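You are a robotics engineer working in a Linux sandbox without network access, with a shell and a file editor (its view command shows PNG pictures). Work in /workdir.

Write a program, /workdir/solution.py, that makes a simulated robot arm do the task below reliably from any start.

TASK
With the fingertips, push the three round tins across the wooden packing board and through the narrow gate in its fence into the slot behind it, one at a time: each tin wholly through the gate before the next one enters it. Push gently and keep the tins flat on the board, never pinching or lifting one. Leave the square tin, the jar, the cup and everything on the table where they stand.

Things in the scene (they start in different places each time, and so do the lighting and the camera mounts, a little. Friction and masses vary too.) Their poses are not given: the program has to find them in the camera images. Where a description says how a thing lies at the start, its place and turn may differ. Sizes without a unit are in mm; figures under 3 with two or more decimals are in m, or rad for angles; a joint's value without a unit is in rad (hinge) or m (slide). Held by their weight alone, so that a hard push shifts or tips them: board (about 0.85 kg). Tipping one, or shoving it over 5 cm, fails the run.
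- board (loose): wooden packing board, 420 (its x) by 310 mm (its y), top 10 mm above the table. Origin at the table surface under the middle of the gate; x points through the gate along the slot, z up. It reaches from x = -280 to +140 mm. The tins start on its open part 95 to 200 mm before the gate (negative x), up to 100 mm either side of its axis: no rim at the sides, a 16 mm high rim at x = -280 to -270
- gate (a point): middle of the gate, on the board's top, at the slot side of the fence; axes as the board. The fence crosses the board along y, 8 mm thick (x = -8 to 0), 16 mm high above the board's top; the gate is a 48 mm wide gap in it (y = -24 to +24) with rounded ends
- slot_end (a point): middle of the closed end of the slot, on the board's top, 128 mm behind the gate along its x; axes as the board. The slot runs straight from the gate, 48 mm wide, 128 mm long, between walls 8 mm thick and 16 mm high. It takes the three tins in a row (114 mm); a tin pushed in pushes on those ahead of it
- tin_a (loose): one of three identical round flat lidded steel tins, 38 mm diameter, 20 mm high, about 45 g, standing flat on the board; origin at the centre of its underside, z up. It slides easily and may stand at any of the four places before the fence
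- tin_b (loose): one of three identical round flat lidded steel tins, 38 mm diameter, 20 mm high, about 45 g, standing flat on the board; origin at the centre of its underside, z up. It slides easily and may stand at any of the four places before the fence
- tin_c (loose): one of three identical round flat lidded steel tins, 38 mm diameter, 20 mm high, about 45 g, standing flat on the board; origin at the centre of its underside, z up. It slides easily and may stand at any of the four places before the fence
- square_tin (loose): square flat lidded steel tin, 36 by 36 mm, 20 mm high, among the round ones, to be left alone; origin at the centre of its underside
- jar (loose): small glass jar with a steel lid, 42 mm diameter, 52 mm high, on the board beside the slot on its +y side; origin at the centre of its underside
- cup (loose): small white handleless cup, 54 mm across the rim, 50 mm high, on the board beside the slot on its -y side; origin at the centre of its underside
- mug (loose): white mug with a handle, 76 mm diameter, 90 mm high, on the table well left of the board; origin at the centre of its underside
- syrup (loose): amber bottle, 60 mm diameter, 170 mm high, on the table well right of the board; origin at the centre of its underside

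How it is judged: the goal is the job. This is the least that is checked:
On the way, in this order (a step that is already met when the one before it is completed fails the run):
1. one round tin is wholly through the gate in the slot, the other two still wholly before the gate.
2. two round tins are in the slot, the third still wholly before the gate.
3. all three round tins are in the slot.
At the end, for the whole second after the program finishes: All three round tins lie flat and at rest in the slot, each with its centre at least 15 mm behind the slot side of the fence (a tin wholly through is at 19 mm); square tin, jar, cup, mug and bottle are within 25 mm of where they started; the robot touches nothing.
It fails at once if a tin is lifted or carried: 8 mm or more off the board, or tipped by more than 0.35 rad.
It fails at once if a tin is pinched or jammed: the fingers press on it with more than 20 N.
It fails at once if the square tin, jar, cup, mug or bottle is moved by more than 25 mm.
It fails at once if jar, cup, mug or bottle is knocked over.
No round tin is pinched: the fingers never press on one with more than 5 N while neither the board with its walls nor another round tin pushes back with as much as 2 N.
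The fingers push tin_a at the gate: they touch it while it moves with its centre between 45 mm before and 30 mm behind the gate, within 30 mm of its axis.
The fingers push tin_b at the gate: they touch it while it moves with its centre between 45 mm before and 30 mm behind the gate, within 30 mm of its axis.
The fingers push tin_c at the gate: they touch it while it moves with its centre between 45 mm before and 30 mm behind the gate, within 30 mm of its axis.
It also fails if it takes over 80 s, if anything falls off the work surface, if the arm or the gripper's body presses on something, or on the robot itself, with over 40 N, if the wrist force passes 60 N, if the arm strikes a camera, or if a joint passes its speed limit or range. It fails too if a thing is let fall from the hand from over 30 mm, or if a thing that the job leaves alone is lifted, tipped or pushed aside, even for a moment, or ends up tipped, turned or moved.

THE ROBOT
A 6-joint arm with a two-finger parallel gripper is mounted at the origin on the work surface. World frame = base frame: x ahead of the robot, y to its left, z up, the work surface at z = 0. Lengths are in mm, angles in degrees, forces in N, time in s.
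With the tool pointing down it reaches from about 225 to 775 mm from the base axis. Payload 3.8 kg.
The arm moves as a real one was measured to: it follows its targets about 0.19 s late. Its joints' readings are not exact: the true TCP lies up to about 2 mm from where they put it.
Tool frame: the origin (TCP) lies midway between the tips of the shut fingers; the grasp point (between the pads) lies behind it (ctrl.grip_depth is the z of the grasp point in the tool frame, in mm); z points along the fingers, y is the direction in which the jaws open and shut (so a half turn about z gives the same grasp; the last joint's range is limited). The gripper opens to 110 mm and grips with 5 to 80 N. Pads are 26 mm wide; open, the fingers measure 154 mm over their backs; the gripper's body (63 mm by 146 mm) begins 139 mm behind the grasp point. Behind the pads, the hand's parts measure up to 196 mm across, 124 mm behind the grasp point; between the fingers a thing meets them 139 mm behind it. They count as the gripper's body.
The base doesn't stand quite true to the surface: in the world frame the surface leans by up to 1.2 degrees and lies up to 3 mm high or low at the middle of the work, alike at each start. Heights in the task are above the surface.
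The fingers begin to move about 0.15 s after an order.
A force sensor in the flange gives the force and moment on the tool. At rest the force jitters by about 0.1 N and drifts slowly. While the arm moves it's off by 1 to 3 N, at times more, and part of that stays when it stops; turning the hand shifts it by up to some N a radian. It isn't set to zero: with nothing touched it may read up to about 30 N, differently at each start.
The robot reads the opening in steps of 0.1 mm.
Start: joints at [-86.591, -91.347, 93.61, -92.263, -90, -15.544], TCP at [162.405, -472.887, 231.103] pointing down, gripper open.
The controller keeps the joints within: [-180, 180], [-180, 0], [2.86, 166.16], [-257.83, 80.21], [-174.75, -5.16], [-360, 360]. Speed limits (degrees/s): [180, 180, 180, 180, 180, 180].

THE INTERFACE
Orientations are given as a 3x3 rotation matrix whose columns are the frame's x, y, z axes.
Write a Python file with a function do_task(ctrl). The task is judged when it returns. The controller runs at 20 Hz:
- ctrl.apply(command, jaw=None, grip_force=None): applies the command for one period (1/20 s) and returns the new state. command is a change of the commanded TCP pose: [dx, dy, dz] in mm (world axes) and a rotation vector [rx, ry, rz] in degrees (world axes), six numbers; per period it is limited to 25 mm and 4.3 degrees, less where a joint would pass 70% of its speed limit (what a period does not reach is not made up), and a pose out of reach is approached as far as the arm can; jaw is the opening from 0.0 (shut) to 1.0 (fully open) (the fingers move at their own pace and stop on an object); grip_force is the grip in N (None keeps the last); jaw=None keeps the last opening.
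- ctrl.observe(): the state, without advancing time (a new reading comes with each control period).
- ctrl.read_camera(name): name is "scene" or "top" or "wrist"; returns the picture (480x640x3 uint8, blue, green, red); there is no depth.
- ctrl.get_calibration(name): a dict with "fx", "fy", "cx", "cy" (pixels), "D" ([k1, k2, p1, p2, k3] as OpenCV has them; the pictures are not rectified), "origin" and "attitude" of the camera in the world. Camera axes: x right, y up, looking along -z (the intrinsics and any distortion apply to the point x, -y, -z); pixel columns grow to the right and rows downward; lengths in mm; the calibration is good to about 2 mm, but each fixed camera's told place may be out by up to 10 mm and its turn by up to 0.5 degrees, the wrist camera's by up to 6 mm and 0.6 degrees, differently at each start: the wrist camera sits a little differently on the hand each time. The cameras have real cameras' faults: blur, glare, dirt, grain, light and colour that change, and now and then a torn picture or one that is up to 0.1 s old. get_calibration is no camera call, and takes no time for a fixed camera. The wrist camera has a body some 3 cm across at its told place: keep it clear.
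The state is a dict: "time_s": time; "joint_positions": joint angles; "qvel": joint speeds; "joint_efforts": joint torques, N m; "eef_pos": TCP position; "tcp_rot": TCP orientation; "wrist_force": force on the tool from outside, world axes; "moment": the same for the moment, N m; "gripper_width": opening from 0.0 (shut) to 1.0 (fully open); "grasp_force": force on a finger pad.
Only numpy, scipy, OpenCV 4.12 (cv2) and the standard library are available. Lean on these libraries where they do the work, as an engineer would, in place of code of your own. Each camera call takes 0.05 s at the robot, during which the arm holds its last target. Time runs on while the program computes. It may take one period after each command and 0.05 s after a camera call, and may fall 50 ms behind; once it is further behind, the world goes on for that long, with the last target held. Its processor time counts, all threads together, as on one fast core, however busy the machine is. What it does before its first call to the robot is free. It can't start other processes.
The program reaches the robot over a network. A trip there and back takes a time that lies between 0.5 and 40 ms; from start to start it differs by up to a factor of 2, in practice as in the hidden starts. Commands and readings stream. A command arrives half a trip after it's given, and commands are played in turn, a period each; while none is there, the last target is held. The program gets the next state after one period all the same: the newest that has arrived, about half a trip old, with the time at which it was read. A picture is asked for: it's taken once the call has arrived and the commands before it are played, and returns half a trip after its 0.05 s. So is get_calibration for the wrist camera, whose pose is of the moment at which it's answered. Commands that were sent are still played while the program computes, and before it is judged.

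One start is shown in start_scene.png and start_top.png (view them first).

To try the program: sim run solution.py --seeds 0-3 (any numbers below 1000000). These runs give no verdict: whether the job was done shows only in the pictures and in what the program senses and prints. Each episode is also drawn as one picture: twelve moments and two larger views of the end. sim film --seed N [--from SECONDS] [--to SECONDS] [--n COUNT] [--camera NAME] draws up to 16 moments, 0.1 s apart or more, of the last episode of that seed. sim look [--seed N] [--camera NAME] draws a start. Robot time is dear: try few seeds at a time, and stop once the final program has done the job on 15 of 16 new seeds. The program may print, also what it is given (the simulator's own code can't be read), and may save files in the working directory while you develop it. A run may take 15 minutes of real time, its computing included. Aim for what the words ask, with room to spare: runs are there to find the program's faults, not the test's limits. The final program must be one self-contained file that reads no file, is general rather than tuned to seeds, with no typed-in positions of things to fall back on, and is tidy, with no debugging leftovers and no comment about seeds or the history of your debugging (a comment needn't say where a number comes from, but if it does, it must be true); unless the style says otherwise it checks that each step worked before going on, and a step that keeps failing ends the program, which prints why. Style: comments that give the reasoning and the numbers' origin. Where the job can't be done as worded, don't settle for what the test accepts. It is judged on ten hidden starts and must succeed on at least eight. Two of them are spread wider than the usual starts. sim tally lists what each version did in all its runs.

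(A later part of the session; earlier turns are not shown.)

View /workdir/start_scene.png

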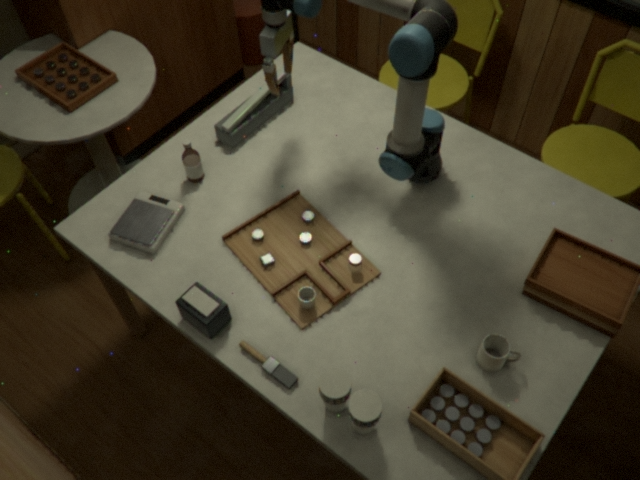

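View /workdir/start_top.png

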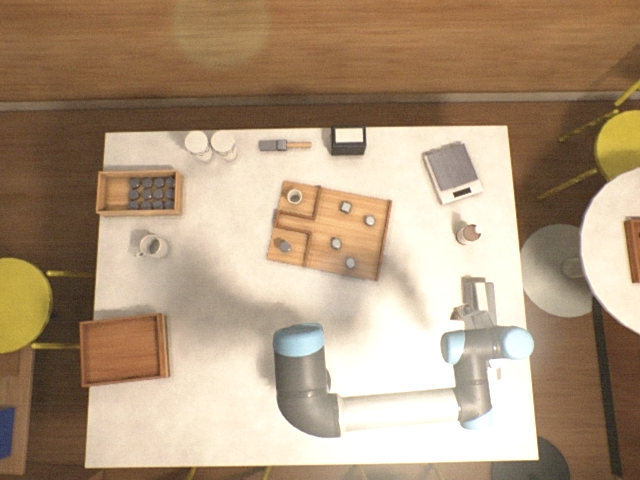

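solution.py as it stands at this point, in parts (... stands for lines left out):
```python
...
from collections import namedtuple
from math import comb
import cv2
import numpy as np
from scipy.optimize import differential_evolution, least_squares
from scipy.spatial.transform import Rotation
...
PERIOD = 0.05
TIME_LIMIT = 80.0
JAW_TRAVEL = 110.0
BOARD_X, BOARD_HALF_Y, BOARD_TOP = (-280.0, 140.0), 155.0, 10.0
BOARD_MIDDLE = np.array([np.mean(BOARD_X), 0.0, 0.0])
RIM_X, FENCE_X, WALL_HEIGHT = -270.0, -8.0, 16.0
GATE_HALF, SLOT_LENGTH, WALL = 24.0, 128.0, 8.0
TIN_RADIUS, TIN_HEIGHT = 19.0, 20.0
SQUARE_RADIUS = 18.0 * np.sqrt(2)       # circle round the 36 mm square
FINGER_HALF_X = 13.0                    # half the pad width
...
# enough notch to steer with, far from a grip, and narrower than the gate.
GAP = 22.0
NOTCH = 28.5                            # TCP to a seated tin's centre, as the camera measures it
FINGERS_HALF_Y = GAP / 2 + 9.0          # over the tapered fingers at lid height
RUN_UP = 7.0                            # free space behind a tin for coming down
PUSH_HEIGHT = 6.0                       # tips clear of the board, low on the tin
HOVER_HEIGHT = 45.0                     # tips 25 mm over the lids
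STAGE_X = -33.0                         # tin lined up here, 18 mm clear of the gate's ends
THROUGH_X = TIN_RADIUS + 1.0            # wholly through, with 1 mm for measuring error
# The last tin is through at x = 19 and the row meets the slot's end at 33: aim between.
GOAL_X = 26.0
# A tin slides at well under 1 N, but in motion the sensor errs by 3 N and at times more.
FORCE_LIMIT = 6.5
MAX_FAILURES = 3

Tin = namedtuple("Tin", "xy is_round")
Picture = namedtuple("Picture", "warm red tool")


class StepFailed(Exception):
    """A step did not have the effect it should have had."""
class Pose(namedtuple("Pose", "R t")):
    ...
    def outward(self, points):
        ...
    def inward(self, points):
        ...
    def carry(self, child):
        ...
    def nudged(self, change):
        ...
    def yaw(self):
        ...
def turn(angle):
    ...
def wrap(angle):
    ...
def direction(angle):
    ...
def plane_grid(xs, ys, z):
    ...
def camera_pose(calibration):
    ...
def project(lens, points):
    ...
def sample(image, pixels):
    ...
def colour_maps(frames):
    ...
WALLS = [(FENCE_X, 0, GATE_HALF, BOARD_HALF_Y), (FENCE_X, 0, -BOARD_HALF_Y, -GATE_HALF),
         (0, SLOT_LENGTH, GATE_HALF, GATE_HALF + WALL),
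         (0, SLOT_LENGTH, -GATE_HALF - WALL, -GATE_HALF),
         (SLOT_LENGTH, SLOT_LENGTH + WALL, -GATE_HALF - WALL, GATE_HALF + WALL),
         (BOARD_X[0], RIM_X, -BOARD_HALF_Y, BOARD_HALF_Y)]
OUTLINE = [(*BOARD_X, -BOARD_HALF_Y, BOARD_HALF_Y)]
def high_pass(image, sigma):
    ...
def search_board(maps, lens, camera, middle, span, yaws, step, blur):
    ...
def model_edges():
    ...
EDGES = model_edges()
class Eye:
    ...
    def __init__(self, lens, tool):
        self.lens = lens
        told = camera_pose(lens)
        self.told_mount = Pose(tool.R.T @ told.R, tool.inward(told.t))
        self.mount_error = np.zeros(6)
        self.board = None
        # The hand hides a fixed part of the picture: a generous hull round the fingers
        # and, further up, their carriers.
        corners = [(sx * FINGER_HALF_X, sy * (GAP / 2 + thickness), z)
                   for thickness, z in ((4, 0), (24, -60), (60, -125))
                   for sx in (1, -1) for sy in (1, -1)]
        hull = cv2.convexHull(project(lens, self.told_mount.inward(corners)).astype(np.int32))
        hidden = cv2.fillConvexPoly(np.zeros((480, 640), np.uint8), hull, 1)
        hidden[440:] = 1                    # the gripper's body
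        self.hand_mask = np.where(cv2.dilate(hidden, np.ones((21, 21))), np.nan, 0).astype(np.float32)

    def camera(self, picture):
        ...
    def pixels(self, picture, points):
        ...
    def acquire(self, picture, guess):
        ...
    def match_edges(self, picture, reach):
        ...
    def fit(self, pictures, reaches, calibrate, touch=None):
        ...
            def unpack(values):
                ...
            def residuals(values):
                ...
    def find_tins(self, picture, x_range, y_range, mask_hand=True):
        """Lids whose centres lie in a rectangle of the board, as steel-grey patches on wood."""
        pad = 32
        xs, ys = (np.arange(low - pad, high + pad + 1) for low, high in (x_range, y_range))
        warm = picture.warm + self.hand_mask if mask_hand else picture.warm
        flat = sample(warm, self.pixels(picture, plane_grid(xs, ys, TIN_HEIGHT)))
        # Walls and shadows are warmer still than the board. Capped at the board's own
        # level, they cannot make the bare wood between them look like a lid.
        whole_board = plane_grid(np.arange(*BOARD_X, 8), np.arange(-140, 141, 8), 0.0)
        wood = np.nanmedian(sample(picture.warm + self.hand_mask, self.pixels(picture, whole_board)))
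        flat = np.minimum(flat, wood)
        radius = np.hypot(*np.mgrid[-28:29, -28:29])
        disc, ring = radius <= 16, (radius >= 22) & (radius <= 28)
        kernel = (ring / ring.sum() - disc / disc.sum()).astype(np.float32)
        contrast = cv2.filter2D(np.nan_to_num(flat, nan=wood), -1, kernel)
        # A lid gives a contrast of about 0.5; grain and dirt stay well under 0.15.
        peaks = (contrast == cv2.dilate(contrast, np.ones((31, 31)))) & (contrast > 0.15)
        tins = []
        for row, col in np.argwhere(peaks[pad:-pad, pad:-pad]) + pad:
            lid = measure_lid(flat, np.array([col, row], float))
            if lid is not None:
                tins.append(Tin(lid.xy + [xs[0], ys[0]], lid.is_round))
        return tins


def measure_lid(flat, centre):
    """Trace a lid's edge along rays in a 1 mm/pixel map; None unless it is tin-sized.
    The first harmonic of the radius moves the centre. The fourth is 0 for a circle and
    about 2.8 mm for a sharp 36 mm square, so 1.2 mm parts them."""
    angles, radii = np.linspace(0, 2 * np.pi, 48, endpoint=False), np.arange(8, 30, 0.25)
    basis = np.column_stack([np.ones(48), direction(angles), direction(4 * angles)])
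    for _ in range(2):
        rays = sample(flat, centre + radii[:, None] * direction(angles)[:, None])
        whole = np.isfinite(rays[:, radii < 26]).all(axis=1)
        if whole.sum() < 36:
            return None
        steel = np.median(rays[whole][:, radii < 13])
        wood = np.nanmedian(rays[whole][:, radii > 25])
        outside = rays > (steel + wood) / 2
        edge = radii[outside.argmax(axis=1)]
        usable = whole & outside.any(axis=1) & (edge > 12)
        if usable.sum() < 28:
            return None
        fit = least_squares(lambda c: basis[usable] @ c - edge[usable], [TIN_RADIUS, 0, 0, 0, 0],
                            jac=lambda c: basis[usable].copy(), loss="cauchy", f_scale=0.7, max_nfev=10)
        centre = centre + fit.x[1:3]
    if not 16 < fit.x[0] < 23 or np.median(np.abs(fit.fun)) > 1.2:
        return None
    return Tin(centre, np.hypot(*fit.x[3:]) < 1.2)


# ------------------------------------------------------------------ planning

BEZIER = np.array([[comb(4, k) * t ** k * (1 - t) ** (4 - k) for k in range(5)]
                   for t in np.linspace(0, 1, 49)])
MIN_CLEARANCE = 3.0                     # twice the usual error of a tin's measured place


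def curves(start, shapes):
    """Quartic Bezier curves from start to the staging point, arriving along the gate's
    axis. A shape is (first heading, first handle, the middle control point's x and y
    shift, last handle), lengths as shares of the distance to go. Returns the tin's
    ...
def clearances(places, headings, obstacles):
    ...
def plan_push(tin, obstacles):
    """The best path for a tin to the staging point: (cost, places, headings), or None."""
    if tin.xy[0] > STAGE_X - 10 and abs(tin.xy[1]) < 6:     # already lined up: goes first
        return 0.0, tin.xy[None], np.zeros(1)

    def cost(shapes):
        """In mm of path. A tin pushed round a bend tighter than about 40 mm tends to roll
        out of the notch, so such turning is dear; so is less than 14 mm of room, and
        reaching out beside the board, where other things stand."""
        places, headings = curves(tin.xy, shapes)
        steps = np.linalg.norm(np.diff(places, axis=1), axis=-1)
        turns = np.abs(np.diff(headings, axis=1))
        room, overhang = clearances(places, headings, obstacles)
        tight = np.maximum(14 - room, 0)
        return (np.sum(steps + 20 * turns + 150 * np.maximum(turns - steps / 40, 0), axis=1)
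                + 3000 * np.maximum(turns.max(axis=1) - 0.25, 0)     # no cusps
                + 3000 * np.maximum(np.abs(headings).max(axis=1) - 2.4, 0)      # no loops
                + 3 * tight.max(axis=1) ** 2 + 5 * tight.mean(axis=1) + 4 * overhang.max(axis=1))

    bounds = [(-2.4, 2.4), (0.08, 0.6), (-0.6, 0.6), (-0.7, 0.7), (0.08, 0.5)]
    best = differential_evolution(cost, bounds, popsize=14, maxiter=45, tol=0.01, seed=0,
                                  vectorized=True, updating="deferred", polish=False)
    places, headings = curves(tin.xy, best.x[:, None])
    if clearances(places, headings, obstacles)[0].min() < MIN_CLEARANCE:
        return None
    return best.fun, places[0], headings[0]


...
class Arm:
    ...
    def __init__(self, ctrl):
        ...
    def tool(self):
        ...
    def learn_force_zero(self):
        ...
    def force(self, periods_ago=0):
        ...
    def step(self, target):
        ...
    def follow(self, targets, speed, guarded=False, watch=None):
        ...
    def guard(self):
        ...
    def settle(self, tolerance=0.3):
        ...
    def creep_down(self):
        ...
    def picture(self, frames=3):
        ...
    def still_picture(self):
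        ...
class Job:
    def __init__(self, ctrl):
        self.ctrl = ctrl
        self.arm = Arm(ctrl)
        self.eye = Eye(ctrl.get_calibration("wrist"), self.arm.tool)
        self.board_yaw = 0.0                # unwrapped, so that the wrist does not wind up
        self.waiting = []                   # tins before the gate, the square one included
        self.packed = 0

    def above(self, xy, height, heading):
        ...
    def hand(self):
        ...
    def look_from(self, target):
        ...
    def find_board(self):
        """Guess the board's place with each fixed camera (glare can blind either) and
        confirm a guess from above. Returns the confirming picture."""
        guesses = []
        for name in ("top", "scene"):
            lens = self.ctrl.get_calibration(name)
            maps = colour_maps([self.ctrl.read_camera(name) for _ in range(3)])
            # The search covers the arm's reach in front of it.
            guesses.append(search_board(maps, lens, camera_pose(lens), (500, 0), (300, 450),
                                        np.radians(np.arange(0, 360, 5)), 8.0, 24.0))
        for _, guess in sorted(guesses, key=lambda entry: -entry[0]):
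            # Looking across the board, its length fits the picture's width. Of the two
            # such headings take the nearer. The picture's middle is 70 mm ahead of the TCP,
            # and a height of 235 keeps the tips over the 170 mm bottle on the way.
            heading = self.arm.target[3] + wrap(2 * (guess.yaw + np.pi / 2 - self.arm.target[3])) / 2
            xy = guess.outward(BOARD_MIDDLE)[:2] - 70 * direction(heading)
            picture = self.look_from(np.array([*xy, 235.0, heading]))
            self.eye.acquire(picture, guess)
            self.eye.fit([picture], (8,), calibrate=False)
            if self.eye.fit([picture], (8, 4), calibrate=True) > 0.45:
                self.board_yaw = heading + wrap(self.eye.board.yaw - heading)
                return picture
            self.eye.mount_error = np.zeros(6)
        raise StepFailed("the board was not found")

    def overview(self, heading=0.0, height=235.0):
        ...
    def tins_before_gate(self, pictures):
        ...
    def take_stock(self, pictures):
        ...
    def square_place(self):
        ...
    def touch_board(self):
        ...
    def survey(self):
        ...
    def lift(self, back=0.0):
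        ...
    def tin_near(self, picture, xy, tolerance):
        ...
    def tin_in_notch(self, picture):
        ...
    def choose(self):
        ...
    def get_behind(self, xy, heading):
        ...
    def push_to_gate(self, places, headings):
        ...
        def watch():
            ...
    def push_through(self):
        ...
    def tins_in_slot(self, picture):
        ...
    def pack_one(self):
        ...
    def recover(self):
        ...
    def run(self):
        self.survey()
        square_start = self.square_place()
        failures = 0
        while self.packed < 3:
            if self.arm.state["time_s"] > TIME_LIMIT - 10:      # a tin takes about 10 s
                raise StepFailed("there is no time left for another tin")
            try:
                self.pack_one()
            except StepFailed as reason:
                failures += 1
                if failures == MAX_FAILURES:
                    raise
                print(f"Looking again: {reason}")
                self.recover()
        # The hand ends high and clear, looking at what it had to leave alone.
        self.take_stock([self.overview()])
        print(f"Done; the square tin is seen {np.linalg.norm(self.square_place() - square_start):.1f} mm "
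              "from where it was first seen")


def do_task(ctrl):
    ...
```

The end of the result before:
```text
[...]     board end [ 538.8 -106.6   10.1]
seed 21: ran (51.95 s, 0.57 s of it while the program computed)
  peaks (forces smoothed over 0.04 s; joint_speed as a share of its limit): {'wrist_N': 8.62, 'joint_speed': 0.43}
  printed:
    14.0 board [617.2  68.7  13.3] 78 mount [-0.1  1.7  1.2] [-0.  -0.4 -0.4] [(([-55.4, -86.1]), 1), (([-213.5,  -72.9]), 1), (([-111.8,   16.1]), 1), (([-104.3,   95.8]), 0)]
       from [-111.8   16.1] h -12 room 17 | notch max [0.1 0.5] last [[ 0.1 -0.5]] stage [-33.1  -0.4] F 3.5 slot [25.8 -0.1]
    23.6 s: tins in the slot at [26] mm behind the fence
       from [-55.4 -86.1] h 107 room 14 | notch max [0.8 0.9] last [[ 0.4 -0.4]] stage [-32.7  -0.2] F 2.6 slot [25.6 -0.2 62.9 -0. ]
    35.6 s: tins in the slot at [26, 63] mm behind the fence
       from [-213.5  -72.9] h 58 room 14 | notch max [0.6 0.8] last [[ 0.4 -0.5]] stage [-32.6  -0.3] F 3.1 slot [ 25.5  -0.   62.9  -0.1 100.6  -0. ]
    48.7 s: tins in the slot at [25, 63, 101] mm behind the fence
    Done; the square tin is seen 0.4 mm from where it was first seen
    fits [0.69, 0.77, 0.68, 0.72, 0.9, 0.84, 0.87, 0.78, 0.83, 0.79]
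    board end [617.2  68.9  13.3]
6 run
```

```bash
cd /workdir; python3 - <<'E'
s=open('solution.py').read()
def R(a,b,n=1):
    global s
    assert s.count(a)==n,a
    s=s.replace(a,b)
R('''            heading = self.arm.target[3] + wrap(2 * (guess.yaw + np.pi / 2 - self.arm.target[3])) / 2
''','''            heading = guess.yaw + np.copysign(np.pi / 2, self.arm.target[3] - guess.yaw)
''')
R("self.board_yaw = heading + wrap(self.eye.board.yaw - heading)","self.board_yaw = self.eye.board.yaw")
R("        self.board_yaw = 0.0                # unwrapped, so that the wrist does not wind up\n",
"""        # Headings count from this yaw without wrapping, which keeps the last joint in range.
        self.board_yaw = 0.0
""")
R('''    if tin.xy[0] > STAGE_X - 10 and abs(tin.xy[1]) < 6:     # already lined up: goes first
        return 0.0, tin.xy[None], np.zeros(1)
''','''    if tin.xy[0] > STAGE_X - 10 and abs(tin.xy[1]) < 6:     # already lined up: goes first
        rearmost = np.array([[[min(tin.xy[0], STAGE_X), tin.xy[1]]]])
        if clearances(rearmost, np.zeros((1, 1)), obstacles)[0].min() >= MIN_CLEARANCE:
            return 0.0, tin.xy[None], np.zeros(1)
''')
R('''TIME_LIMIT - 10:      # a tin takes about 10 s''','''TIME_LIMIT - 12:      # a tin takes 9 to 13 s''')
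R('''        self.take_stock([self.overview()])
        print(f"Done; the square tin is seen {np.linalg.norm(self.square_place() - square_start):.1f} mm "
              "from where it was first seen")
''','''        if self.arm.state["time_s"] < TIME_LIMIT - 8:
            self.take_stock([self.overview()])
            shift = np.linalg.norm(self.square_place() - square_start)
            print(f"Done; the square tin is {shift:.1f} mm from where it was first seen")
''')
open('solution.py','w').write(s)
E
cat > t8.py <<'E'
import solution as S
from solution import *
import pickle,glob
np.set_printoptions(precision=2,suppress=True,linewidth=170)
rec=[]; ls=S.least_squares; last=[None]
def spy(*a,**k): last[0]=ls(*a,**k); return last[0]
S.least_squares=spy; ml=S.measure_lid
def ml2(flat,c):
    r=ml(flat,c); x,y=c.astype(int); con=np.nanmax(flat)-np.nanmedian(flat[y-8:y+8,x-8:x+8])
    rec.append((r is not None,con,last[0].x[0],np.hypot(*last[0].x[3:5]),np.median(abs(last[0].fun)))); return r
S.measure_lid=ml2
for f in sorted(glob.glob('d/r_*')+glob.glob('old/r_5*')):
    L=pickle.load(open(f,'rb')); M=Pose(*L['mount']); told=camera_pose(L['lens'])
    tool=Pose(told.R@M.R.T,told.t-told.R@M.R.T@M.t); E=Eye(L['lens'],tool)
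    pics=[Picture(*colour_maps([cv2.imdecode(p[1],1)]),Pose(*p[2])) for p in L['pics'] if p[3]==3]
    B=Pose(*L['pics'][5][4]); p=pics[0]; o=[]
    for fl in (0,180):
        sc,E.board=search_board((p.warm+E.hand_mask,p.red+E.hand_mask),E.lens,E.camera(p),B.outward(BOARD_MIDDLE),(75,75),B.yaw+np.radians(fl+np.arange(-9,10,1.5)),3.,12.)
        E.mount_error=np.zeros(6);E.fit([p],(8,),False); o+=[sc,E.fit([p],(8,4),True)]
    E.board=B;E.mount_error=L['pics'][5][5]; rec.clear()
    n=[len(E.find_tins(p,(-255,23),(-145,145))) for p in pics[:3]]
    r=np.array(rec); g=r[r[:,0]>0]
    print(np.array(o),n,'rej',int((r[:,0]==0).sum()),'con',g[:,1].min().round(2),'r',g[:,2].min().round(1),g[:,2].max().round(1),'h4 round',g[g[:,3]<1.2,3].max().round(2),'sq',g[g[:,3]>1.2,3].min().round(2),'res',g[:,4].max().round(2))
E
python3 t8.py
cat solution.py hooks.py > dev.py; cat >> dev.py <<'E'
# fault injection: first push starts 20 mm off the tin, second gate push is aborted half-way
N=[0,0]
_gb=Job.push_to_gate
def ptg(s,places,headings):
    N[0]+=1
    if N[0]==1:
        xy,h,hd=s.hand(); side=direction(hd+np.pi/2)*np.sign(places[0][1])*-16
        s.arm.follow([s.above(xy-12*direction(hd),h,hd),s.above(xy-12*direction(hd)+side,h,hd)],speed=50); places=places+side
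    _gb(s,places,headings)
Job.push_to_gate=ptg
_pt=Job.push_through
def pt(s):
    global GOAL_X
    N[1]+=1; GOAL_X=0.0 if N[1]==2 else 26.0; _pt(s)
Job.push_through=pt
E
sim run dev.py --seeds 3 | grep -v drawn
```

```text
[0.66 0.76 0.35 0.34] [4, 4, 4] rej 0 con 0.56 r 18.5 18.8 h4 round 0.18 sq 2.1 res 0.32
[0.95 0.74 0.43 0.3 ] [4, 4, 4] rej 0 con 0.52 r 18.8 20.1 h4 round 0.1 sq 2.15 res 0.47
[0.87 0.67 0.35 0.2 ] [4, 4, 4] rej 0 con 0.48 r 18.9 20.9 h4 round 0.41 sq 1.99 res 0.64
[0.84 0.77 0.47 0.39] [3, 2, 4] rej 3 con 0.51 r 18.8 19.2 h4 round 0.23 sq 2.29 res 0.39
[1.08 0.83 0.53 0.36] [3, 4, 4] rej 1 con 0.48 r 19.0 19.8 h4 round 0.15 sq 2.26 res 0.43
[0.97 0.72 0.63 0.41] [3, 4, 4] rej 1 con 0.47 r 19.2 20.1 h4 round 0.21 sq 2.1 res 0.38
[1.04 0.74 0.48 0.38] [3, 4, 4] rej 1 con 0.5 r 18.9 19.8 h4 round 0.15 sq 2.22 res 0.39
[1.08 0.84 0.53 0.34] [3, 4, 4] rej 1 con 0.48 r 19.1 19.7 h4 round 0.17 sq 2.31 res 0.34
[0.96 0.74 0.62 0.43] [3, 4, 4] rej 1 con 0.47 r 19.2 20.0 h4 round 0.13 sq 2.19 res 0.44
[0.94 0.78 0.45 0.3 ] [4, 4, 4] rej 0 con 0.53 r 18.8 19.7 h4 round 0.13 sq 2.36 res 0.47
seed 3: ran (66.78 s, 0.83 s of it while the program computed)
  peaks (forces smoothed over 0.04 s; joint_speed as a share of its limit): {'wrist_N': 7.65, 'joint_speed': 0.39}
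  printed:
    14.0 board [619.1 -33.7  12.1] 92 mount [-1.1 -0.2  2.6] [ 0.1  0.1 -0.2] [(([-102.5,  -95.3]), 0), (([-179.1,  -33.1]), 1), (([-74.8,   8.9]), 1), (([-90.3, 117. ]), 1)]
    Looking again: the tin slipped off the fingertips
       from [-74.8   8.9] h -14 room 17 | notch max [99 99] last [[99 99]] stage None F 2.8 slot []
       from [-45.9   1.4] h -8 room 17 | notch max [0.9 0.8] last [[ 0.9 -0.8]] stage [-32.7  -0.3] F 2.3 slot [25.6 -0.2]
    30.8 s: tins in the slot at [26] mm behind the fence
       from [-179.   -33.5] h 15 room 17 | notch max [0.9 0.8] last [[ 0.7 -0.6]] stage [-32.7  -0.3] F 2.2 slot [36.8 -0.3]
    Looking again: the tin is not seen wholly through the gate
       from [-179.   -33.5] h 15 room 17 | notch max [0. 0.] last [] stage [-32.7  -0.3] F 0.0 slot [36.6 -0.4]
       from [-0.4 -0.3] h 0 room 5 | notch max [0.9 0.4] last [[ 0.9 -0.4]] stage [-0.  -0.3] F 4.0 slot [62.4 -0.5 25.3 -0.4]
    51.3 s: tins in the slot at [25, 62] mm behind the fence
       from [-89.8 116.5] h -90 room 17 | notch max [1.  0.8] last [[ 1.  -0.8]] stage [-32.3  -0.5] F 2.1 slot [ 25.5  -0.2  62.8  -0.6 100.2  -0.8]
    63.6 s: tins in the slot at [25, 63, 100] mm behind the fence
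    Done; the square tin is 0.2 mm from where it was first seen
    fits [0.62, 0.82, 0.77, 0.81, 0.94, 0.91, 0.94, 0.88, 0.93, 0.95, 0.86, 0.87, 0.84, 0.86]
    board end [619.  -33.9  12.1]
1 run
```

```bash
cd /workdir; python3 - <<'E'
s=open('solution.py').read()
def R(a,b,n=1):
    global s
    assert s.count(a)==n,a
    s=s.replace(a,b)
R("18 mm clear of","17 mm clear of")
R("about 2.8 mm for a sharp 36 mm square, so 1.2 mm parts them","measures 2 mm or more on the square tin, so 1.2 mm parts them")
R("# twice the usual error of a tin's measured place","# a tin's measured place errs by about 1 mm")
R("# A lid gives a contrast of about 0.5; grain and dirt stay well under 0.15.","# A lid measures about 0.5 below the wood; asking for 0.15 allows for glare.")
R('''A tin pushed round a bend tighter than about 40 mm tends to roll
        out of the notch, so such turning is dear; so is less than 14 mm of room, and
        reaching out beside the board, where other things stand."""''','''In a tight bend the fingers' friction can roll a tin out of the
        notch, so a radius under 40 mm (a tin's width) is dear; so is less than 14 mm of
        room, and reaching out beside the board, where other things stand."""''')
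R("calibrate=True) > 0.45","calibrate=True) > MIN_AGREEMENT")
R(") < 0.45:",") < MIN_AGREEMENT:",2); R(") < 0.35:",") < MIN_AGREEMENT:")
R("MAX_FAILURES = 3\n","""# Share of edge points that must fit: measured 0.67 or more for a right fit, and at most
# 0.43 for a board taken the wrong way round.
MIN_AGREEMENT = 0.45
MAX_FAILURES = 3
""")
R("(sx * FINGER_HALF_X","(sx * FINGER_HALF_X")
R("# Three","# Three",0)
open('solution.py','w').write(s)
E
python3 -m pyflakes solution.py 2>/dev/null; awk 'length>105' solution.py; sed -n '/^class Arm/,$p' solution.py; sim run solution.py --seeds 1000-1007
```

```text
        tins = self.eye.find_tins(picture, *((c - tolerance, c + tolerance) for c in xy), mask_hand=False)
class Arm:
    """Moves the downward-pointing hand; a target is (x, y, z, heading) in the world."""

    def __init__(self, ctrl):
        self.ctrl = ctrl
        self.state = ctrl.observe()
        self.rotation = self.tool.R
        self.target = np.append(self.tool.t, wrap(self.tool.yaw + np.pi))
        self.readings = []                  # (tool yaw, raw force) of every period
        self.zero = np.zeros((3, 3))

    @property
    def tool(self):
        return Pose(np.array(self.state["tcp_rot"]), np.array(self.state["eef_pos"]))

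    def learn_force_zero(self):
        """The sensor's zero has a steady part and one that turns with the hand. Fit both
        to the readings so far, which must have been taken in free air."""
        yaws, forces = map(np.array, zip(*self.readings))
        basis = np.column_stack([np.ones(len(yaws)), direction(yaws)])
        self.zero = np.linalg.lstsq(basis, forces, rcond=None)[0]

    def force(self, periods_ago=0):
        yaw, raw = self.readings[-1 - periods_ago]
        return raw - np.append(1.0, direction(yaw)) @ self.zero

    def step(self, target):
        rotation = turn(target[3]) * [-1, 1, -1]
        spin = Rotation.from_matrix(rotation @ self.rotation.T).as_rotvec(degrees=True)
        self.state = self.ctrl.apply(np.append(target[:3] - self.target[:3], spin),
                                     jaw=GAP / JAW_TRAVEL)
        self.target, self.rotation = np.array(target, float), rotation
        self.readings.append((self.tool.yaw, np.array(self.state["wrist_force"])))

    def follow(self, targets, speed, guarded=False, watch=None):
        """Pass through the targets with a soft start and stop. A guarded move stops at
        a resistance. watch is called twice a second."""
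        path = np.vstack([self.target, targets])
        change = np.diff(path, axis=0)
        # 70 degrees/s stays inside the controller's 86, so no command is cut short.
        times = np.maximum(np.linalg.norm(change[:, :3], axis=1) / speed,
                           np.abs(change[:, 3]) / np.radians(70))
        times = np.append(0, np.cumsum(times + 1e-6))
        # Full speed smeared over five periods: a ramp at each end, and never faster.
        progress = np.cumsum(np.convolve(np.ones(int(times[-1] / PERIOD) + 1), np.ones(5)))
        for index, moment in enumerate(progress / progress[-1] * times[-1]):
            self.step(np.array([np.interp(moment, times, column) for column in path.T]))
            if guarded:
                self.guard()
            if watch is not None and index % 10 == 9:
                watch()

    def guard(self):
        change = self.force() - self.force(14)      # over 0.7 s, as the zero also drifts
        size = np.linalg.norm(change)
        if size > FORCE_LIMIT:
            # The target runs ahead of the arm: draw it back to just clear of the contact.
            self.step(np.append(self.tool.t + 2 * change / size, self.target[3]))
            raise StepFailed(f"the fingers met a resistance of {size:.1f} N")

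    def settle(self, tolerance=0.3):
        """Wait until the arm, which runs about 0.2 s late, has reached its target."""
        goal = self.target
        for _ in range(2):
            for _ in range(25):
                self.step(goal)
                off_heading = abs(wrap(self.tool.yaw + np.pi - goal[3]))
                # A heading error counts by what it moves a point 150 mm from the tool's axis.
                if np.linalg.norm(self.tool.t - goal[:3]) + 150 * off_heading < tolerance:
                    return
            # What the controller cuts from a command is lost: count from where the arm stands.
            self.target, self.rotation = np.append(self.tool.t, goal[3]), self.tool.R
        raise StepFailed("the arm did not reach its target")

    def creep_down(self):
        """Go down at 8 mm/s until the tips touch, back off 3 mm, and return the TCP's
        place at contact. The force is noisy by about 1 N at this speed."""
        self.settle(tolerance=0.5)
        rest = (self.force()[2] + self.force(1)[2]) / 2
        for _ in range(55):
            self.step(self.target - [0, 0, 0.4, 0])
            if self.force()[2] - rest > 3.0:
                contact = self.tool.t
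                self.step(np.append(self.target[:2], [contact[2] + 3, self.target[3]]))
                return contact
        raise StepFailed("the fingertips did not find the board's top")

    def picture(self, frames=3):
        images = [self.ctrl.read_camera("wrist") for _ in range(frames)]
        return Picture(*colour_maps(images), self.tool)

    def still_picture(self):
        self.settle()
        return self.picture()


# ------------------------------------------------------------------- the job

class Job:
    def __init__(self, ctrl):
        self.ctrl = ctrl
        self.arm = Arm(ctrl)
        self.eye = Eye(ctrl.get_calibration("wrist"), self.arm.tool)
        # Headings count from this yaw without wrapping, which keeps the last joint in range.
        self.board_yaw = 0.0
        self.waiting = []                   # tins before the gate, the square one included
        self.packed = 0

    def above(self, xy, height, heading):
        """The arm's target for a place, height and heading given on the board."""
        yaw = self.board_yaw + wrap(self.eye.board.yaw - self.board_yaw)
        return np.append(self.eye.board.outward([*xy, height]), yaw + heading)

    def hand(self):
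        """The arm's present target on the board: (xy, height, heading)."""
        x, y, height = self.eye.board.inward(self.arm.target[:3])
        return np.array([x, y]), height, self.arm.target[3] - self.above((0, 0), 0, 0)[3]

    def look_from(self, target):
        """Take a picture from high up, staying well inside the arm's reach."""
        radius = np.linalg.norm(target[:2])
        target[:2] *= np.clip(radius, 280, 720) / radius
        self.arm.follow([target], speed=350)
        return self.arm.still_picture()

    def find_board(self):
        """Guess the board's place with each fixed camera (glare can blind either) and
        confirm a guess from above. Returns the confirming picture."""
        guesses = []
        for name in ("top", "scene"):
            lens = self.ctrl.get_calibration(name)
            maps = colour_maps([self.ctrl.read_camera(name) for _ in range(3)])
            # The search covers the arm's reach in front of it.
            guesses.append(search_board(maps, lens, camera_pose(lens), (500, 0), (300, 450),
                                        np.radians(np.arange(0, 360, 5)), 8.0, 24.0))
        for _, guess in sorted(guesses, key=lambda entry: -entry[0]):
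            # Looking across the board, its length fits the picture's width. Of the two
            # such headings take the nearer. The picture's middle is 70 mm ahead of the TCP,
            # and a height of 235 keeps the tips over the 170 mm bottle on the way.
            heading = guess.yaw + np.copysign(np.pi / 2, self.arm.target[3] - guess.yaw)
            xy = guess.outward(BOARD_MIDDLE)[:2] - 70 * direction(heading)
            picture = self.look_from(np.array([*xy, 235.0, heading]))
            self.eye.acquire(picture, guess)
            self.eye.fit([picture], (8,), calibrate=False)
            if self.eye.fit([picture], (8, 4), calibrate=True) > MIN_AGREEMENT:
                self.board_yaw = self.eye.board.yaw
                return picture
            self.eye.mount_error = np.zeros(6)
        raise StepFailed("the board was not found")

    def overview(self, heading=0.0, height=235.0):
        """A picture of the board's open part, whose middle is then 85 mm ahead of the TCP.
        From 235 mm up, all of it fits between the fingertips and the picture's top."""
        return self.look_from(self.above((-138, 0) - 85 * direction(heading), height, heading))

    def tins_before_gate(self, pictures):
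        """Merge the sightings in all pictures. Of too many, those seen just once are dropped."""
        groups = []
        for picture in pictures:
            for tin in self.eye.find_tins(picture, (RIM_X + 15, THROUGH_X + 3), (-145, 145)):
                if tin.xy[0] > THROUGH_X:
                    continue
                group = next((g for g in groups if np.linalg.norm(g[0].xy - tin.xy) < 12), None)
                if group is None:
                    groups.append([tin])
                else:
                    group.append(tin)
        if len(groups) > 4 - self.packed:
            groups = [group for group in groups if len(group) > 1]
        return [Tin(np.median([tin.xy for tin in group], axis=0),
                    np.mean([tin.is_round for tin in group]) > 0.5) for group in groups]

    def take_stock(self, pictures):
        """Account for all four tins, adding pictures from other headings if glare or the
        fingers hide one."""
        spare_headings = [0.7, -0.7]
        while True:
            self.waiting = self.tins_before_gate(pictures)
            rounds = sum(tin.is_round for tin in self.waiting)
            squares = len(self.waiting) - rounds
            if (rounds, squares) == (3 - self.packed, 1):
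                return
            if not spare_headings:
                raise StepFailed(f"{rounds} round and {squares} square tins are seen before the gate")
            pictures.append(self.overview(spare_headings.pop()))

    def square_place(self):
        return next(tin.xy for tin in self.waiting if not tin.is_round)

    def touch_board(self):
        """Touch a free spot near the gate; returns the TCP's place at contact."""
        spots = plane_grid(np.arange(-240, -39, 5), np.arange(-100, 101, 5), 0)[..., :2].reshape(-1, 2)
        room = np.min([np.linalg.norm(spots - tin.xy, axis=1) for tin in self.waiting], axis=0)
        # 60 mm from any tin's centre leaves the fingers 10 mm of room.
        spot = spots[np.argmax(10 * np.minimum(room, 60) - np.linalg.norm(spots, axis=1) / 4)]
        self.arm.follow([self.above(spot, HOVER_HEIGHT, 0.0)], speed=250)
        picture = self.arm.still_picture()
        # Camera and arm errors add up to 8 mm in height, so creep from 11 mm up.
        self.arm.follow([self.above(spot, 11, 0.0)], speed=80)
        contact = self.arm.creep_down()
        for _ in range(3):                  # a blip of the sensor does not repeat at one height
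            previous, contact = contact, self.arm.creep_down()
            if abs(contact[2] - previous[2]) < 0.8:
                self.lift()
                return contact, picture
        raise StepFailed("the touches on the board do not agree")

    def survey(self):
        pictures = [self.find_board()]
        # Turn 140 degrees for the second picture, and come lower: the change of heading
        # shows the camera's mounting error, the change of height splits it into shift and tilt.
        pictures.append(self.overview(-np.sign(self.hand()[2]) * np.radians(50), height=170.0))
        pictures.append(self.overview())
        self.arm.learn_force_zero()
        if self.eye.fit(pictures, (12, 6, 3), calibrate=True) < MIN_AGREEMENT:
            raise StepFailed("the pictures of the board do not agree")
        self.take_stock(pictures)
        contact, close_up = self.touch_board()
        if self.eye.fit(pictures + [close_up], (5, 3), calibrate=True, touch=contact) < MIN_AGREEMENT:
            raise StepFailed("the touch and the pictures of the board do not agree")
        self.take_stock(pictures)

    def lift(self, back=0.0):
        """Draw the fingers back from the tin, so as not to drag it, and raise them."""
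        xy, height, heading = self.hand()
        xy = xy - back * direction(heading)
        self.arm.follow([self.above(xy, height, heading),
                         self.above(xy, max(height, HOVER_HEIGHT), heading)], speed=100)

    def tin_near(self, picture, xy, tolerance):
        """The measured centre of the round tin expected at xy, or None. A tin in front of
        the fingers is nearer the camera than their tips, so the hand is not masked."""
        tins = self.eye.find_tins(picture, *((c - tolerance, c + tolerance) for c in xy), mask_hand=False)
        return next((tin.xy for tin in tins if tin.is_round), None)

    def tin_in_notch(self, picture):
        expected = self.eye.board.inward(picture.tool.outward([-NOTCH, 0, 0]))[:2]
        return self.tin_near(picture, expected, 9)

    def choose(self):
        """The round tin with the best path. Taking one away only frees the others."""
        options = []
        for tin in self.waiting:
            if tin.is_round:
                plan = plan_push(tin, [other for other in self.waiting if other is not tin])
                if plan is not None:
                    options.append((*plan, tin))
        if not options:
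            raise StepFailed("no round tin has a clear way to the gate")
        return min(options, key=lambda option: option[0])[1:]

    def get_behind(self, xy, heading):
        """Check from just above that the tin is where it was seen, and come down behind it."""
        back = (NOTCH + RUN_UP) * direction(heading)
        self.arm.follow([self.above(xy - back, HOVER_HEIGHT, heading)], speed=250)
        seen = self.tin_near(self.arm.still_picture(), xy, 6)
        if seen is None:
            raise StepFailed("the tin is not where it was seen")
        self.arm.follow([self.above(seen - back, 30, heading),
                         self.above(seen - back, PUSH_HEIGHT, heading)], speed=50, guarded=True)
        self.arm.settle(tolerance=2.0)
        self.arm.follow([self.above(seen - NOTCH * direction(heading), PUSH_HEIGHT, heading)],
                        speed=25, guarded=True)

    def push_to_gate(self, places, headings):
        misses = 0

        def watch():
            nonlocal misses                 # one miss may be a torn picture
            misses = 0 if self.tin_in_notch(self.arm.picture(frames=1)) is not None else misses + 1
            if misses == 2:
                raise StepFailed("the tin slipped off the fingertips")

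        self.arm.follow([self.above(xy - NOTCH * direction(heading), PUSH_HEIGHT, heading)
                         for xy, heading in zip(places, headings)],
                        speed=45, guarded=True, watch=watch)

    def push_through(self):
        """Measure tin and gate in the same picture, where the errors of camera and arm
        cancel, then move the hand by what the tin has to move."""
        picture = self.arm.still_picture()
        if self.eye.fit([picture], (6, 3), calibrate=False) < MIN_AGREEMENT:
            raise StepFailed("the gate is not where it was seen")
        tin = self.tin_in_notch(picture)
        if tin is None:
            raise StepFailed("the tin is not in front of the fingertips at the gate")
        offset = self.hand()[0] - tin
        self.arm.follow([self.above(offset + (x, 0), PUSH_HEIGHT, 0.0)
                         for x in (min(tin[0] + 15, GOAL_X), GOAL_X)], speed=30, guarded=True)
        self.arm.settle(tolerance=0.5)

    def tins_in_slot(self, picture):
        """How far behind the fence the tins are that are wholly through the gate."""
        self.eye.fit([picture], (12, 6, 3), calibrate=False)        # in case the board has slid
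        tins = self.eye.find_tins(picture, (0, SLOT_LENGTH), (-12, 12), mask_hand=False)
        return sorted(round(tin.xy[0]) for tin in tins if tin.xy[0] > THROUGH_X)

    def pack_one(self):
        places, headings, tin = self.choose()
        self.get_behind(places[0], headings[0])
        self.push_to_gate(places, headings)
        self.push_through()
        self.lift(back=8)
        depths = self.tins_in_slot(self.arm.still_picture())
        if len(depths) != self.packed + 1:
            raise StepFailed("the tin is not seen wholly through the gate")
        self.packed += 1
        self.waiting = [other for other in self.waiting if other is not tin]
        print(f"{self.arm.state['time_s']:.1f} s: tins in the slot at {depths} mm behind the fence")

    def recover(self):
        """Let go and look at everything afresh."""
        self.lift(back=3)
        gate_and_slot = self.look_from(self.above((-50, 0), 130, 0.0))
        self.packed = len(self.tins_in_slot(gate_and_slot))
        self.take_stock([gate_and_slot, self.overview()])

    def run(self):
        self.survey()
        square_start = self.square_place()
        failures = 0
        while self.packed < 3:
            if self.arm.state["time_s"] > TIME_LIMIT - 12:      # a tin takes 9 to 13 s
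                raise StepFailed("there is no time left for another tin")
            try:
                self.pack_one()
            except StepFailed as reason:
                failures += 1
                if failures == MAX_FAILURES:
                    raise
                print(f"Looking again: {reason}")
                self.recover()
        # The hand ends high and clear, looking at what it had to leave alone.
        if self.arm.state["time_s"] < TIME_LIMIT - 8:
            self.take_stock([self.overview()])
            shift = np.linalg.norm(self.square_place() - square_start)
            print(f"Done; the square tin is {shift:.1f} mm from where it was first seen")


def do_task(ctrl):
    job = Job(ctrl)
    try:
        job.run()
    except StepFailed as reason:
        print(f"Stopped with {job.packed} of 3 tins in the slot: {reason}")
        if job.eye.board is not None:
            job.lift(back=3)
seed 1000: ran (50.92 s, 0.4 s of it while the program computed)
  peaks (forces smoothed over 0.04 s; joint_speed as a share of its limit): {'wrist_N': 9.16, 'joint_speed': 0.42}
  printed:
    24.1 s: tins in the slot at [26] mm behind the fence
    35.7 s: tins in the slot at [26, 63] mm behind the fence
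    47.7 s: tins in the slot at [26, 63, 100] mm behind the fence
    Done; the square tin is 0.5 mm from where it was first seen
seed 1001: ran (52.35 s, 0.41 s of it while the program computed)
  peaks (forces smoothed over 0.04 s; joint_speed as a share of its limit): {'wrist_N': 9.23, 'joint_speed': 0.38}
  printed:
    22.9 s: tins in the slot at [26] mm behind the fence
    35.5 s: tins in the slot at [26, 63] mm behind the fence
    49.2 s: tins in the slot at [26, 64, 101] mm behind the fence
    Done; the square tin is 0.3 mm from where it was first seen
seed 1002: ran (52.48 s, 0.38 s of it while the program computed)
  peaks (forces smoothed over 0.04 s; joint_speed as a share of its limit): {'wrist_N': 7.83, 'joint_speed': 0.41}
  printed:
    25.2 s: tins in the slot at [26] mm behind the fence
    36.2 s: tins in the slot at [26, 63] mm behind the fence
    49.3 s: tins in the slot at [26, 63, 101] mm behind the fence
    Done; the square tin is 0.3 mm from where it was first seen
seed 1003: ran (50.52 s, 0.44 s of it while the program computed)
  peaks (forces smoothed over 0.04 s; joint_speed as a share of its limit): {'wrist_N': 8.74, 'joint_speed': 0.39}
  printed:
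    24.0 s: tins in the slot at [26] mm behind the fence
    34.9 s: tins in the slot at [25, 63] mm behind the fence
    47.3 s: tins in the slot at [25, 63, 101] mm behind the fence
    Done; the square tin is 0.2 mm from where it was first seen
seed 1004: ran (52.06 s, 0.5 s of it while the program computed)
  peaks (forces smoothed over 0.04 s; joint_speed as a share of its limit): {'wrist_N': 8.28, 'joint_speed': 0.4}
  printed:
    24.2 s: tins in the slot at [26] mm behind the fence
    36.2 s: tins in the slot at [26, 63] mm behind the fence
    48.9 s: tins in the slot at [26, 64, 101] mm behind the fence
    Done; the square tin is 0.3 mm from where it was first seen
seed 1005: ran (52.0 s, 0.44 s of it while the program computed)
  peaks (forces smoothed over 0.04 s; joint_speed as a share of its limit): {'wrist_N': 9.15, 'joint_speed': 0.42}
  printed:
    24.4 s: tins in the slot at [25] mm behind the fence
    36.4 s: tins in the slot at [26, 63] mm behind the fence
    48.8 s: tins in the slot at [25, 63, 100] mm behind the fence
    Done; the square tin is 0.1 mm from where it was first seen
seed 1006: ran (49.65 s, 0.44 s of it while the program computed)
  peaks (forces smoothed over 0.04 s; joint_speed as a share of its limit): {'wrist_N': 7.32, 'joint_speed': 0.45}
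  printed:
    22.9 s: tins in the slot at [26] mm behind the fence
    34.0 s: tins in the slot at [26, 63] mm behind the fence
    46.5 s: tins in the slot at [26, 63, 101] mm behind the fence
    Done; the square tin is 0.3 mm from where it was first seen
seed 1007: ran (53.29 s, 0.42 s of it while the program computed)
  peaks (forces smoothed over 0.04 s; joint_speed as a share of its limit): {'wrist_N': 9.23, 'joint_speed': 0.4}
  printed:
    24.4 s: tins in the slot at [26] mm behind the fence
    37.6 s: tins in the slot at [26, 63] mm behind the fence
    50.1 s: tins in the slot at [25, 63, 101] mm behind the fence
    Done; the square tin is 0.7 mm from where it was first seen
seed 1000 drawn, picture: /workdir/pics/film_27_1000.png
seed 1001 drawn, picture: /workdir/pics/film_27_1001.png
seed 1002 drawn, picture: /workdir/pics/film_27_1002.png
seed 1003 drawn, picture: /workdir/pics/film_27_1003.png
seed 1004 drawn, picture: /workdir/pics/film_27_1004.png
seed 1005 drawn, picture: /workdir/pics/film_27_1005.png
seed 1006 drawn, picture: /workdir/pics/film_27_1006.png
seed 1007 drawn, picture: /workdir/pics/film_27_1007.png
8 run
```

```bash
cd /workdir; sed -i 's/# a tin takes 9 to 13 s/# a tin takes about 12 s/' solution.py; sim run solution.py --seeds 1008-1015 | grep -v drawn; python3 - <<'E'
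import cv2,numpy as np,glob
T=[]
for s in range(1000,1016):
    im=cv2.imread(glob.glob(f'pics/film_*_{s}.png')[0])[675:]
    T.append(cv2.resize(np.hstack([im[:330,80:520],im[100:430,640:1140]]),None,fx=.68,fy=.68,interpolation=cv2.INTER_AREA))
T+=[T[0]*0]*2
cv2.imwrite('m.png',np.vstack([np.hstack(T[i:i+3]) for i in range(0,18,3)]))
E
sim tally
```

View /workdir/m.png

```text
seed 1008: ran (53.43 s, 0.38 s of it while the program computed)
  peaks (forces smoothed over 0.04 s; joint_speed as a share of its limit): {'wrist_N': 8.99, 'joint_speed': 0.44}
  printed:
    25.0 s: tins in the slot at [26] mm behind the fence
    37.1 s: tins in the slot at [26, 64] mm behind the fence
    50.2 s: tins in the slot at [25, 63, 101] mm behind the fence
    Done; the square tin is 0.4 mm from where it was first seen
seed 1009: ran (50.19 s, 0.46 s of it while the program computed)
  peaks (forces smoothed over 0.04 s; joint_speed as a share of its limit): {'wrist_N': 8.15, 'joint_speed': 0.4}
  printed:
    22.9 s: tins in the slot at [25] mm behind the fence
    34.5 s: tins in the slot at [25, 63] mm behind the fence
    47.0 s: tins in the slot at [25, 63, 100] mm behind the fence
    Done; the square tin is 0.4 mm from where it was first seen
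seed 1010: ran (52.03 s, 0.41 s of it while the program computed)
  peaks (forces smoothed over 0.04 s; joint_speed as a share of its limit): {'wrist_N': 7.93, 'joint_speed': 0.39}
  printed:
    24.0 s: tins in the slot at [26] mm behind the fence
    35.6 s: tins in the slot at [25, 63] mm behind the fence
    48.8 s: tins in the slot at [25, 63, 100] mm behind the fence
    Done; the square tin is 0.3 mm from where it was first seen
seed 1011: ran (53.6 s, 0.47 s of it while the program computed)
  peaks (forces smoothed over 0.04 s; joint_speed as a share of its limit): {'wrist_N': 7.63, 'joint_speed': 0.42}
  printed:
    24.6 s: tins in the slot at [26] mm behind the fence
    37.9 s: tins in the slot at [25, 63] mm behind the fence
    50.4 s: tins in the slot at [25, 62, 101] mm behind the fence
    Done; the square tin is 0.6 mm from where it was first seen
seed 1012: ran (53.31 s, 0.38 s of it while the program computed)
  peaks (forces smoothed over 0.04 s; joint_speed as a share of its limit): {'wrist_N': 8.63, 'joint_speed': 0.41}
  printed:
    25.7 s: tins in the slot at [26] mm behind the fence
    37.8 s: tins in the slot at [26, 63] mm behind the fence
    50.1 s: tins in the slot at [26, 64, 101] mm behind the fence
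    Done; the square tin is 0.1 mm from where it was first seen
seed 1013: ran (54.65 s, 0.42 s of it while the program computed)
  peaks (forces smoothed over 0.04 s; joint_speed as a share of its limit): {'wrist_N': 7.73, 'joint_speed': 0.4}
  printed:
    25.8 s: tins in the slot at [26] mm behind the fence
    37.4 s: tins in the slot at [26, 63] mm behind the fence
    51.5 s: tins in the slot at [25, 62, 101] mm behind the fence
    Done; the square tin is 0.5 mm from where it was first seen
seed 1014: ran (50.62 s, 0.45 s of it while the program computed)
  peaks (forces smoothed over 0.04 s; joint_speed as a share of its limit): {'wrist_N': 8.94, 'joint_speed': 0.4}
  printed:
    22.9 s: tins in the slot at [25] mm behind the fence
    34.6 s: tins in the slot at [25, 62] mm behind the fence
    47.4 s: tins in the slot at [25, 62, 100] mm behind the fence
    Done; the square tin is 0.1 mm from where it was first seen
seed 1015: ran (53.5 s, 0.34 s of it while the program computed)
  peaks (forces smoothed over 0.04 s; joint_speed as a share of its limit): {'wrist_N': 6.83, 'joint_speed': 0.41}
  printed:
    25.7 s: tins in the slot at [26] mm behind the fence
    37.9 s: tins in the slot at [26, 63] mm behind the fence
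    50.3 s: tins in the slot at [26, 63, 101] mm behind the fence
    Done; the square tin is 0.4 mm from where it was first seen
8 run
version 1, probe0.py: 1 runs, on seeds 1; peak wrist force 0 N, highest fall 0 mm, largest shift of a thing to be left alone 0 mm
version 2, probe1.py: 3 runs, on seeds 1-3; peak wrist force 15 N, highest fall 0 mm, largest shift of a thing to be left alone 0 mm
version 3, dev.py: 2 runs, on seeds 1-2; peak wrist force 7 N, highest fall 0 mm, largest shift of a thing to be left alone 0 mm
version 4, dev.py: 6 runs, on seeds 11,14,17,29,33,39; peak wrist force 8 N, highest fall 0 mm, largest shift of a thing to be left alone 0 mm
version 5, dev.py: 6 runs, on seeds 11,17,21,29,31,39; peak wrist force 10 N, highest fall 0 mm, largest shift of a thing to be left alone 0 mm
version 6, dev.py: 1 runs, on seeds 3; peak wrist force 8 N, highest fall 0 mm, largest shift of a thing to be left alone 0 mm
version 7, solution.py: 8 runs, on seeds 1000-1007; peak wrist force 9 N, highest fall 0 mm, largest shift of a thing to be left alone 0 mm
version 8, solution.py as it stands: 8 runs, on seeds 1008-1015; peak wrist force 9 N, highest fall 0 mm, largest shift of a thing to be left alone 0 mm
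```

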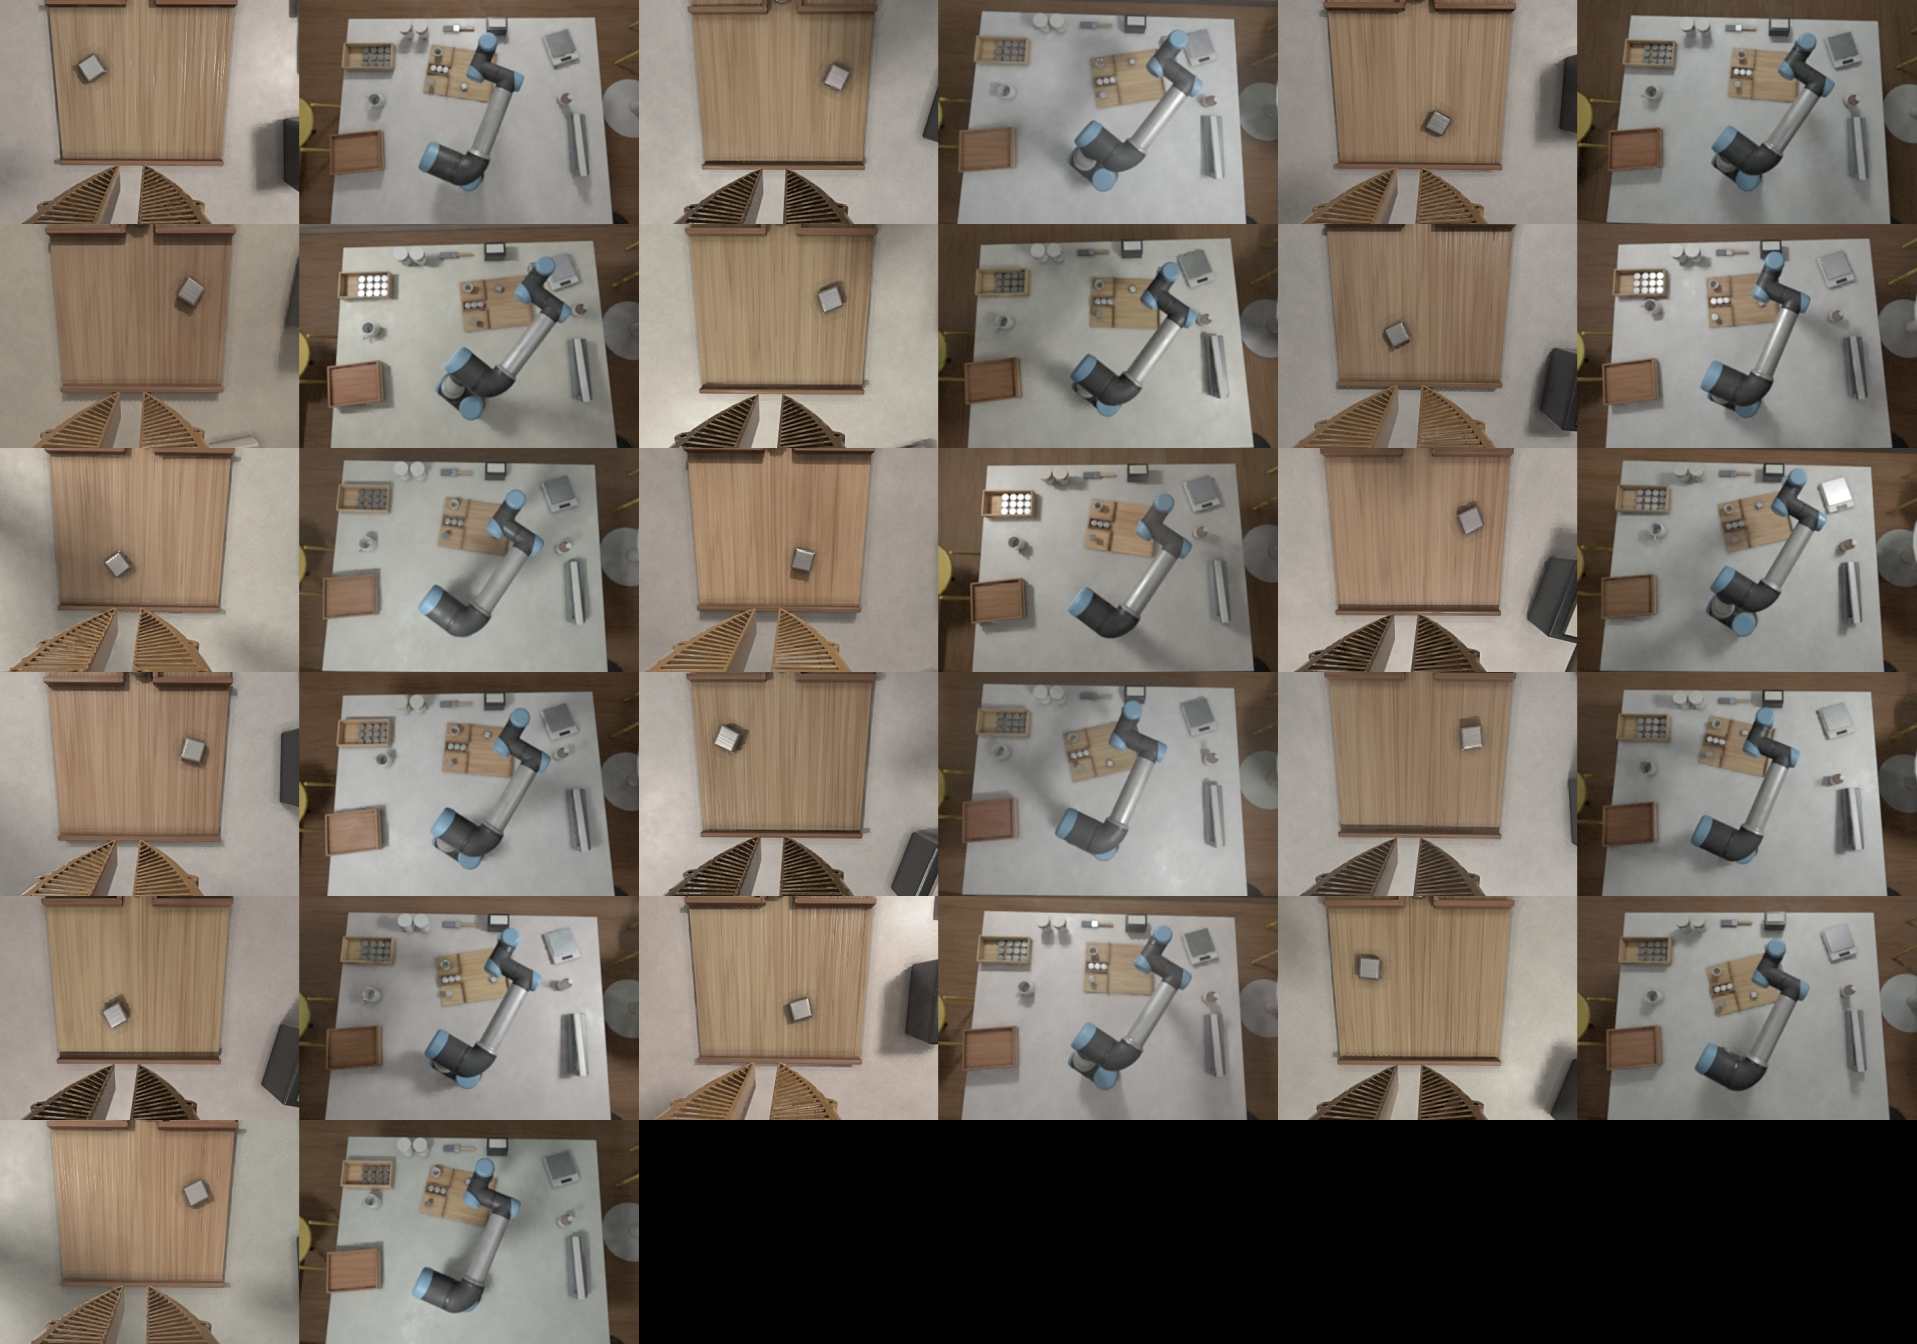

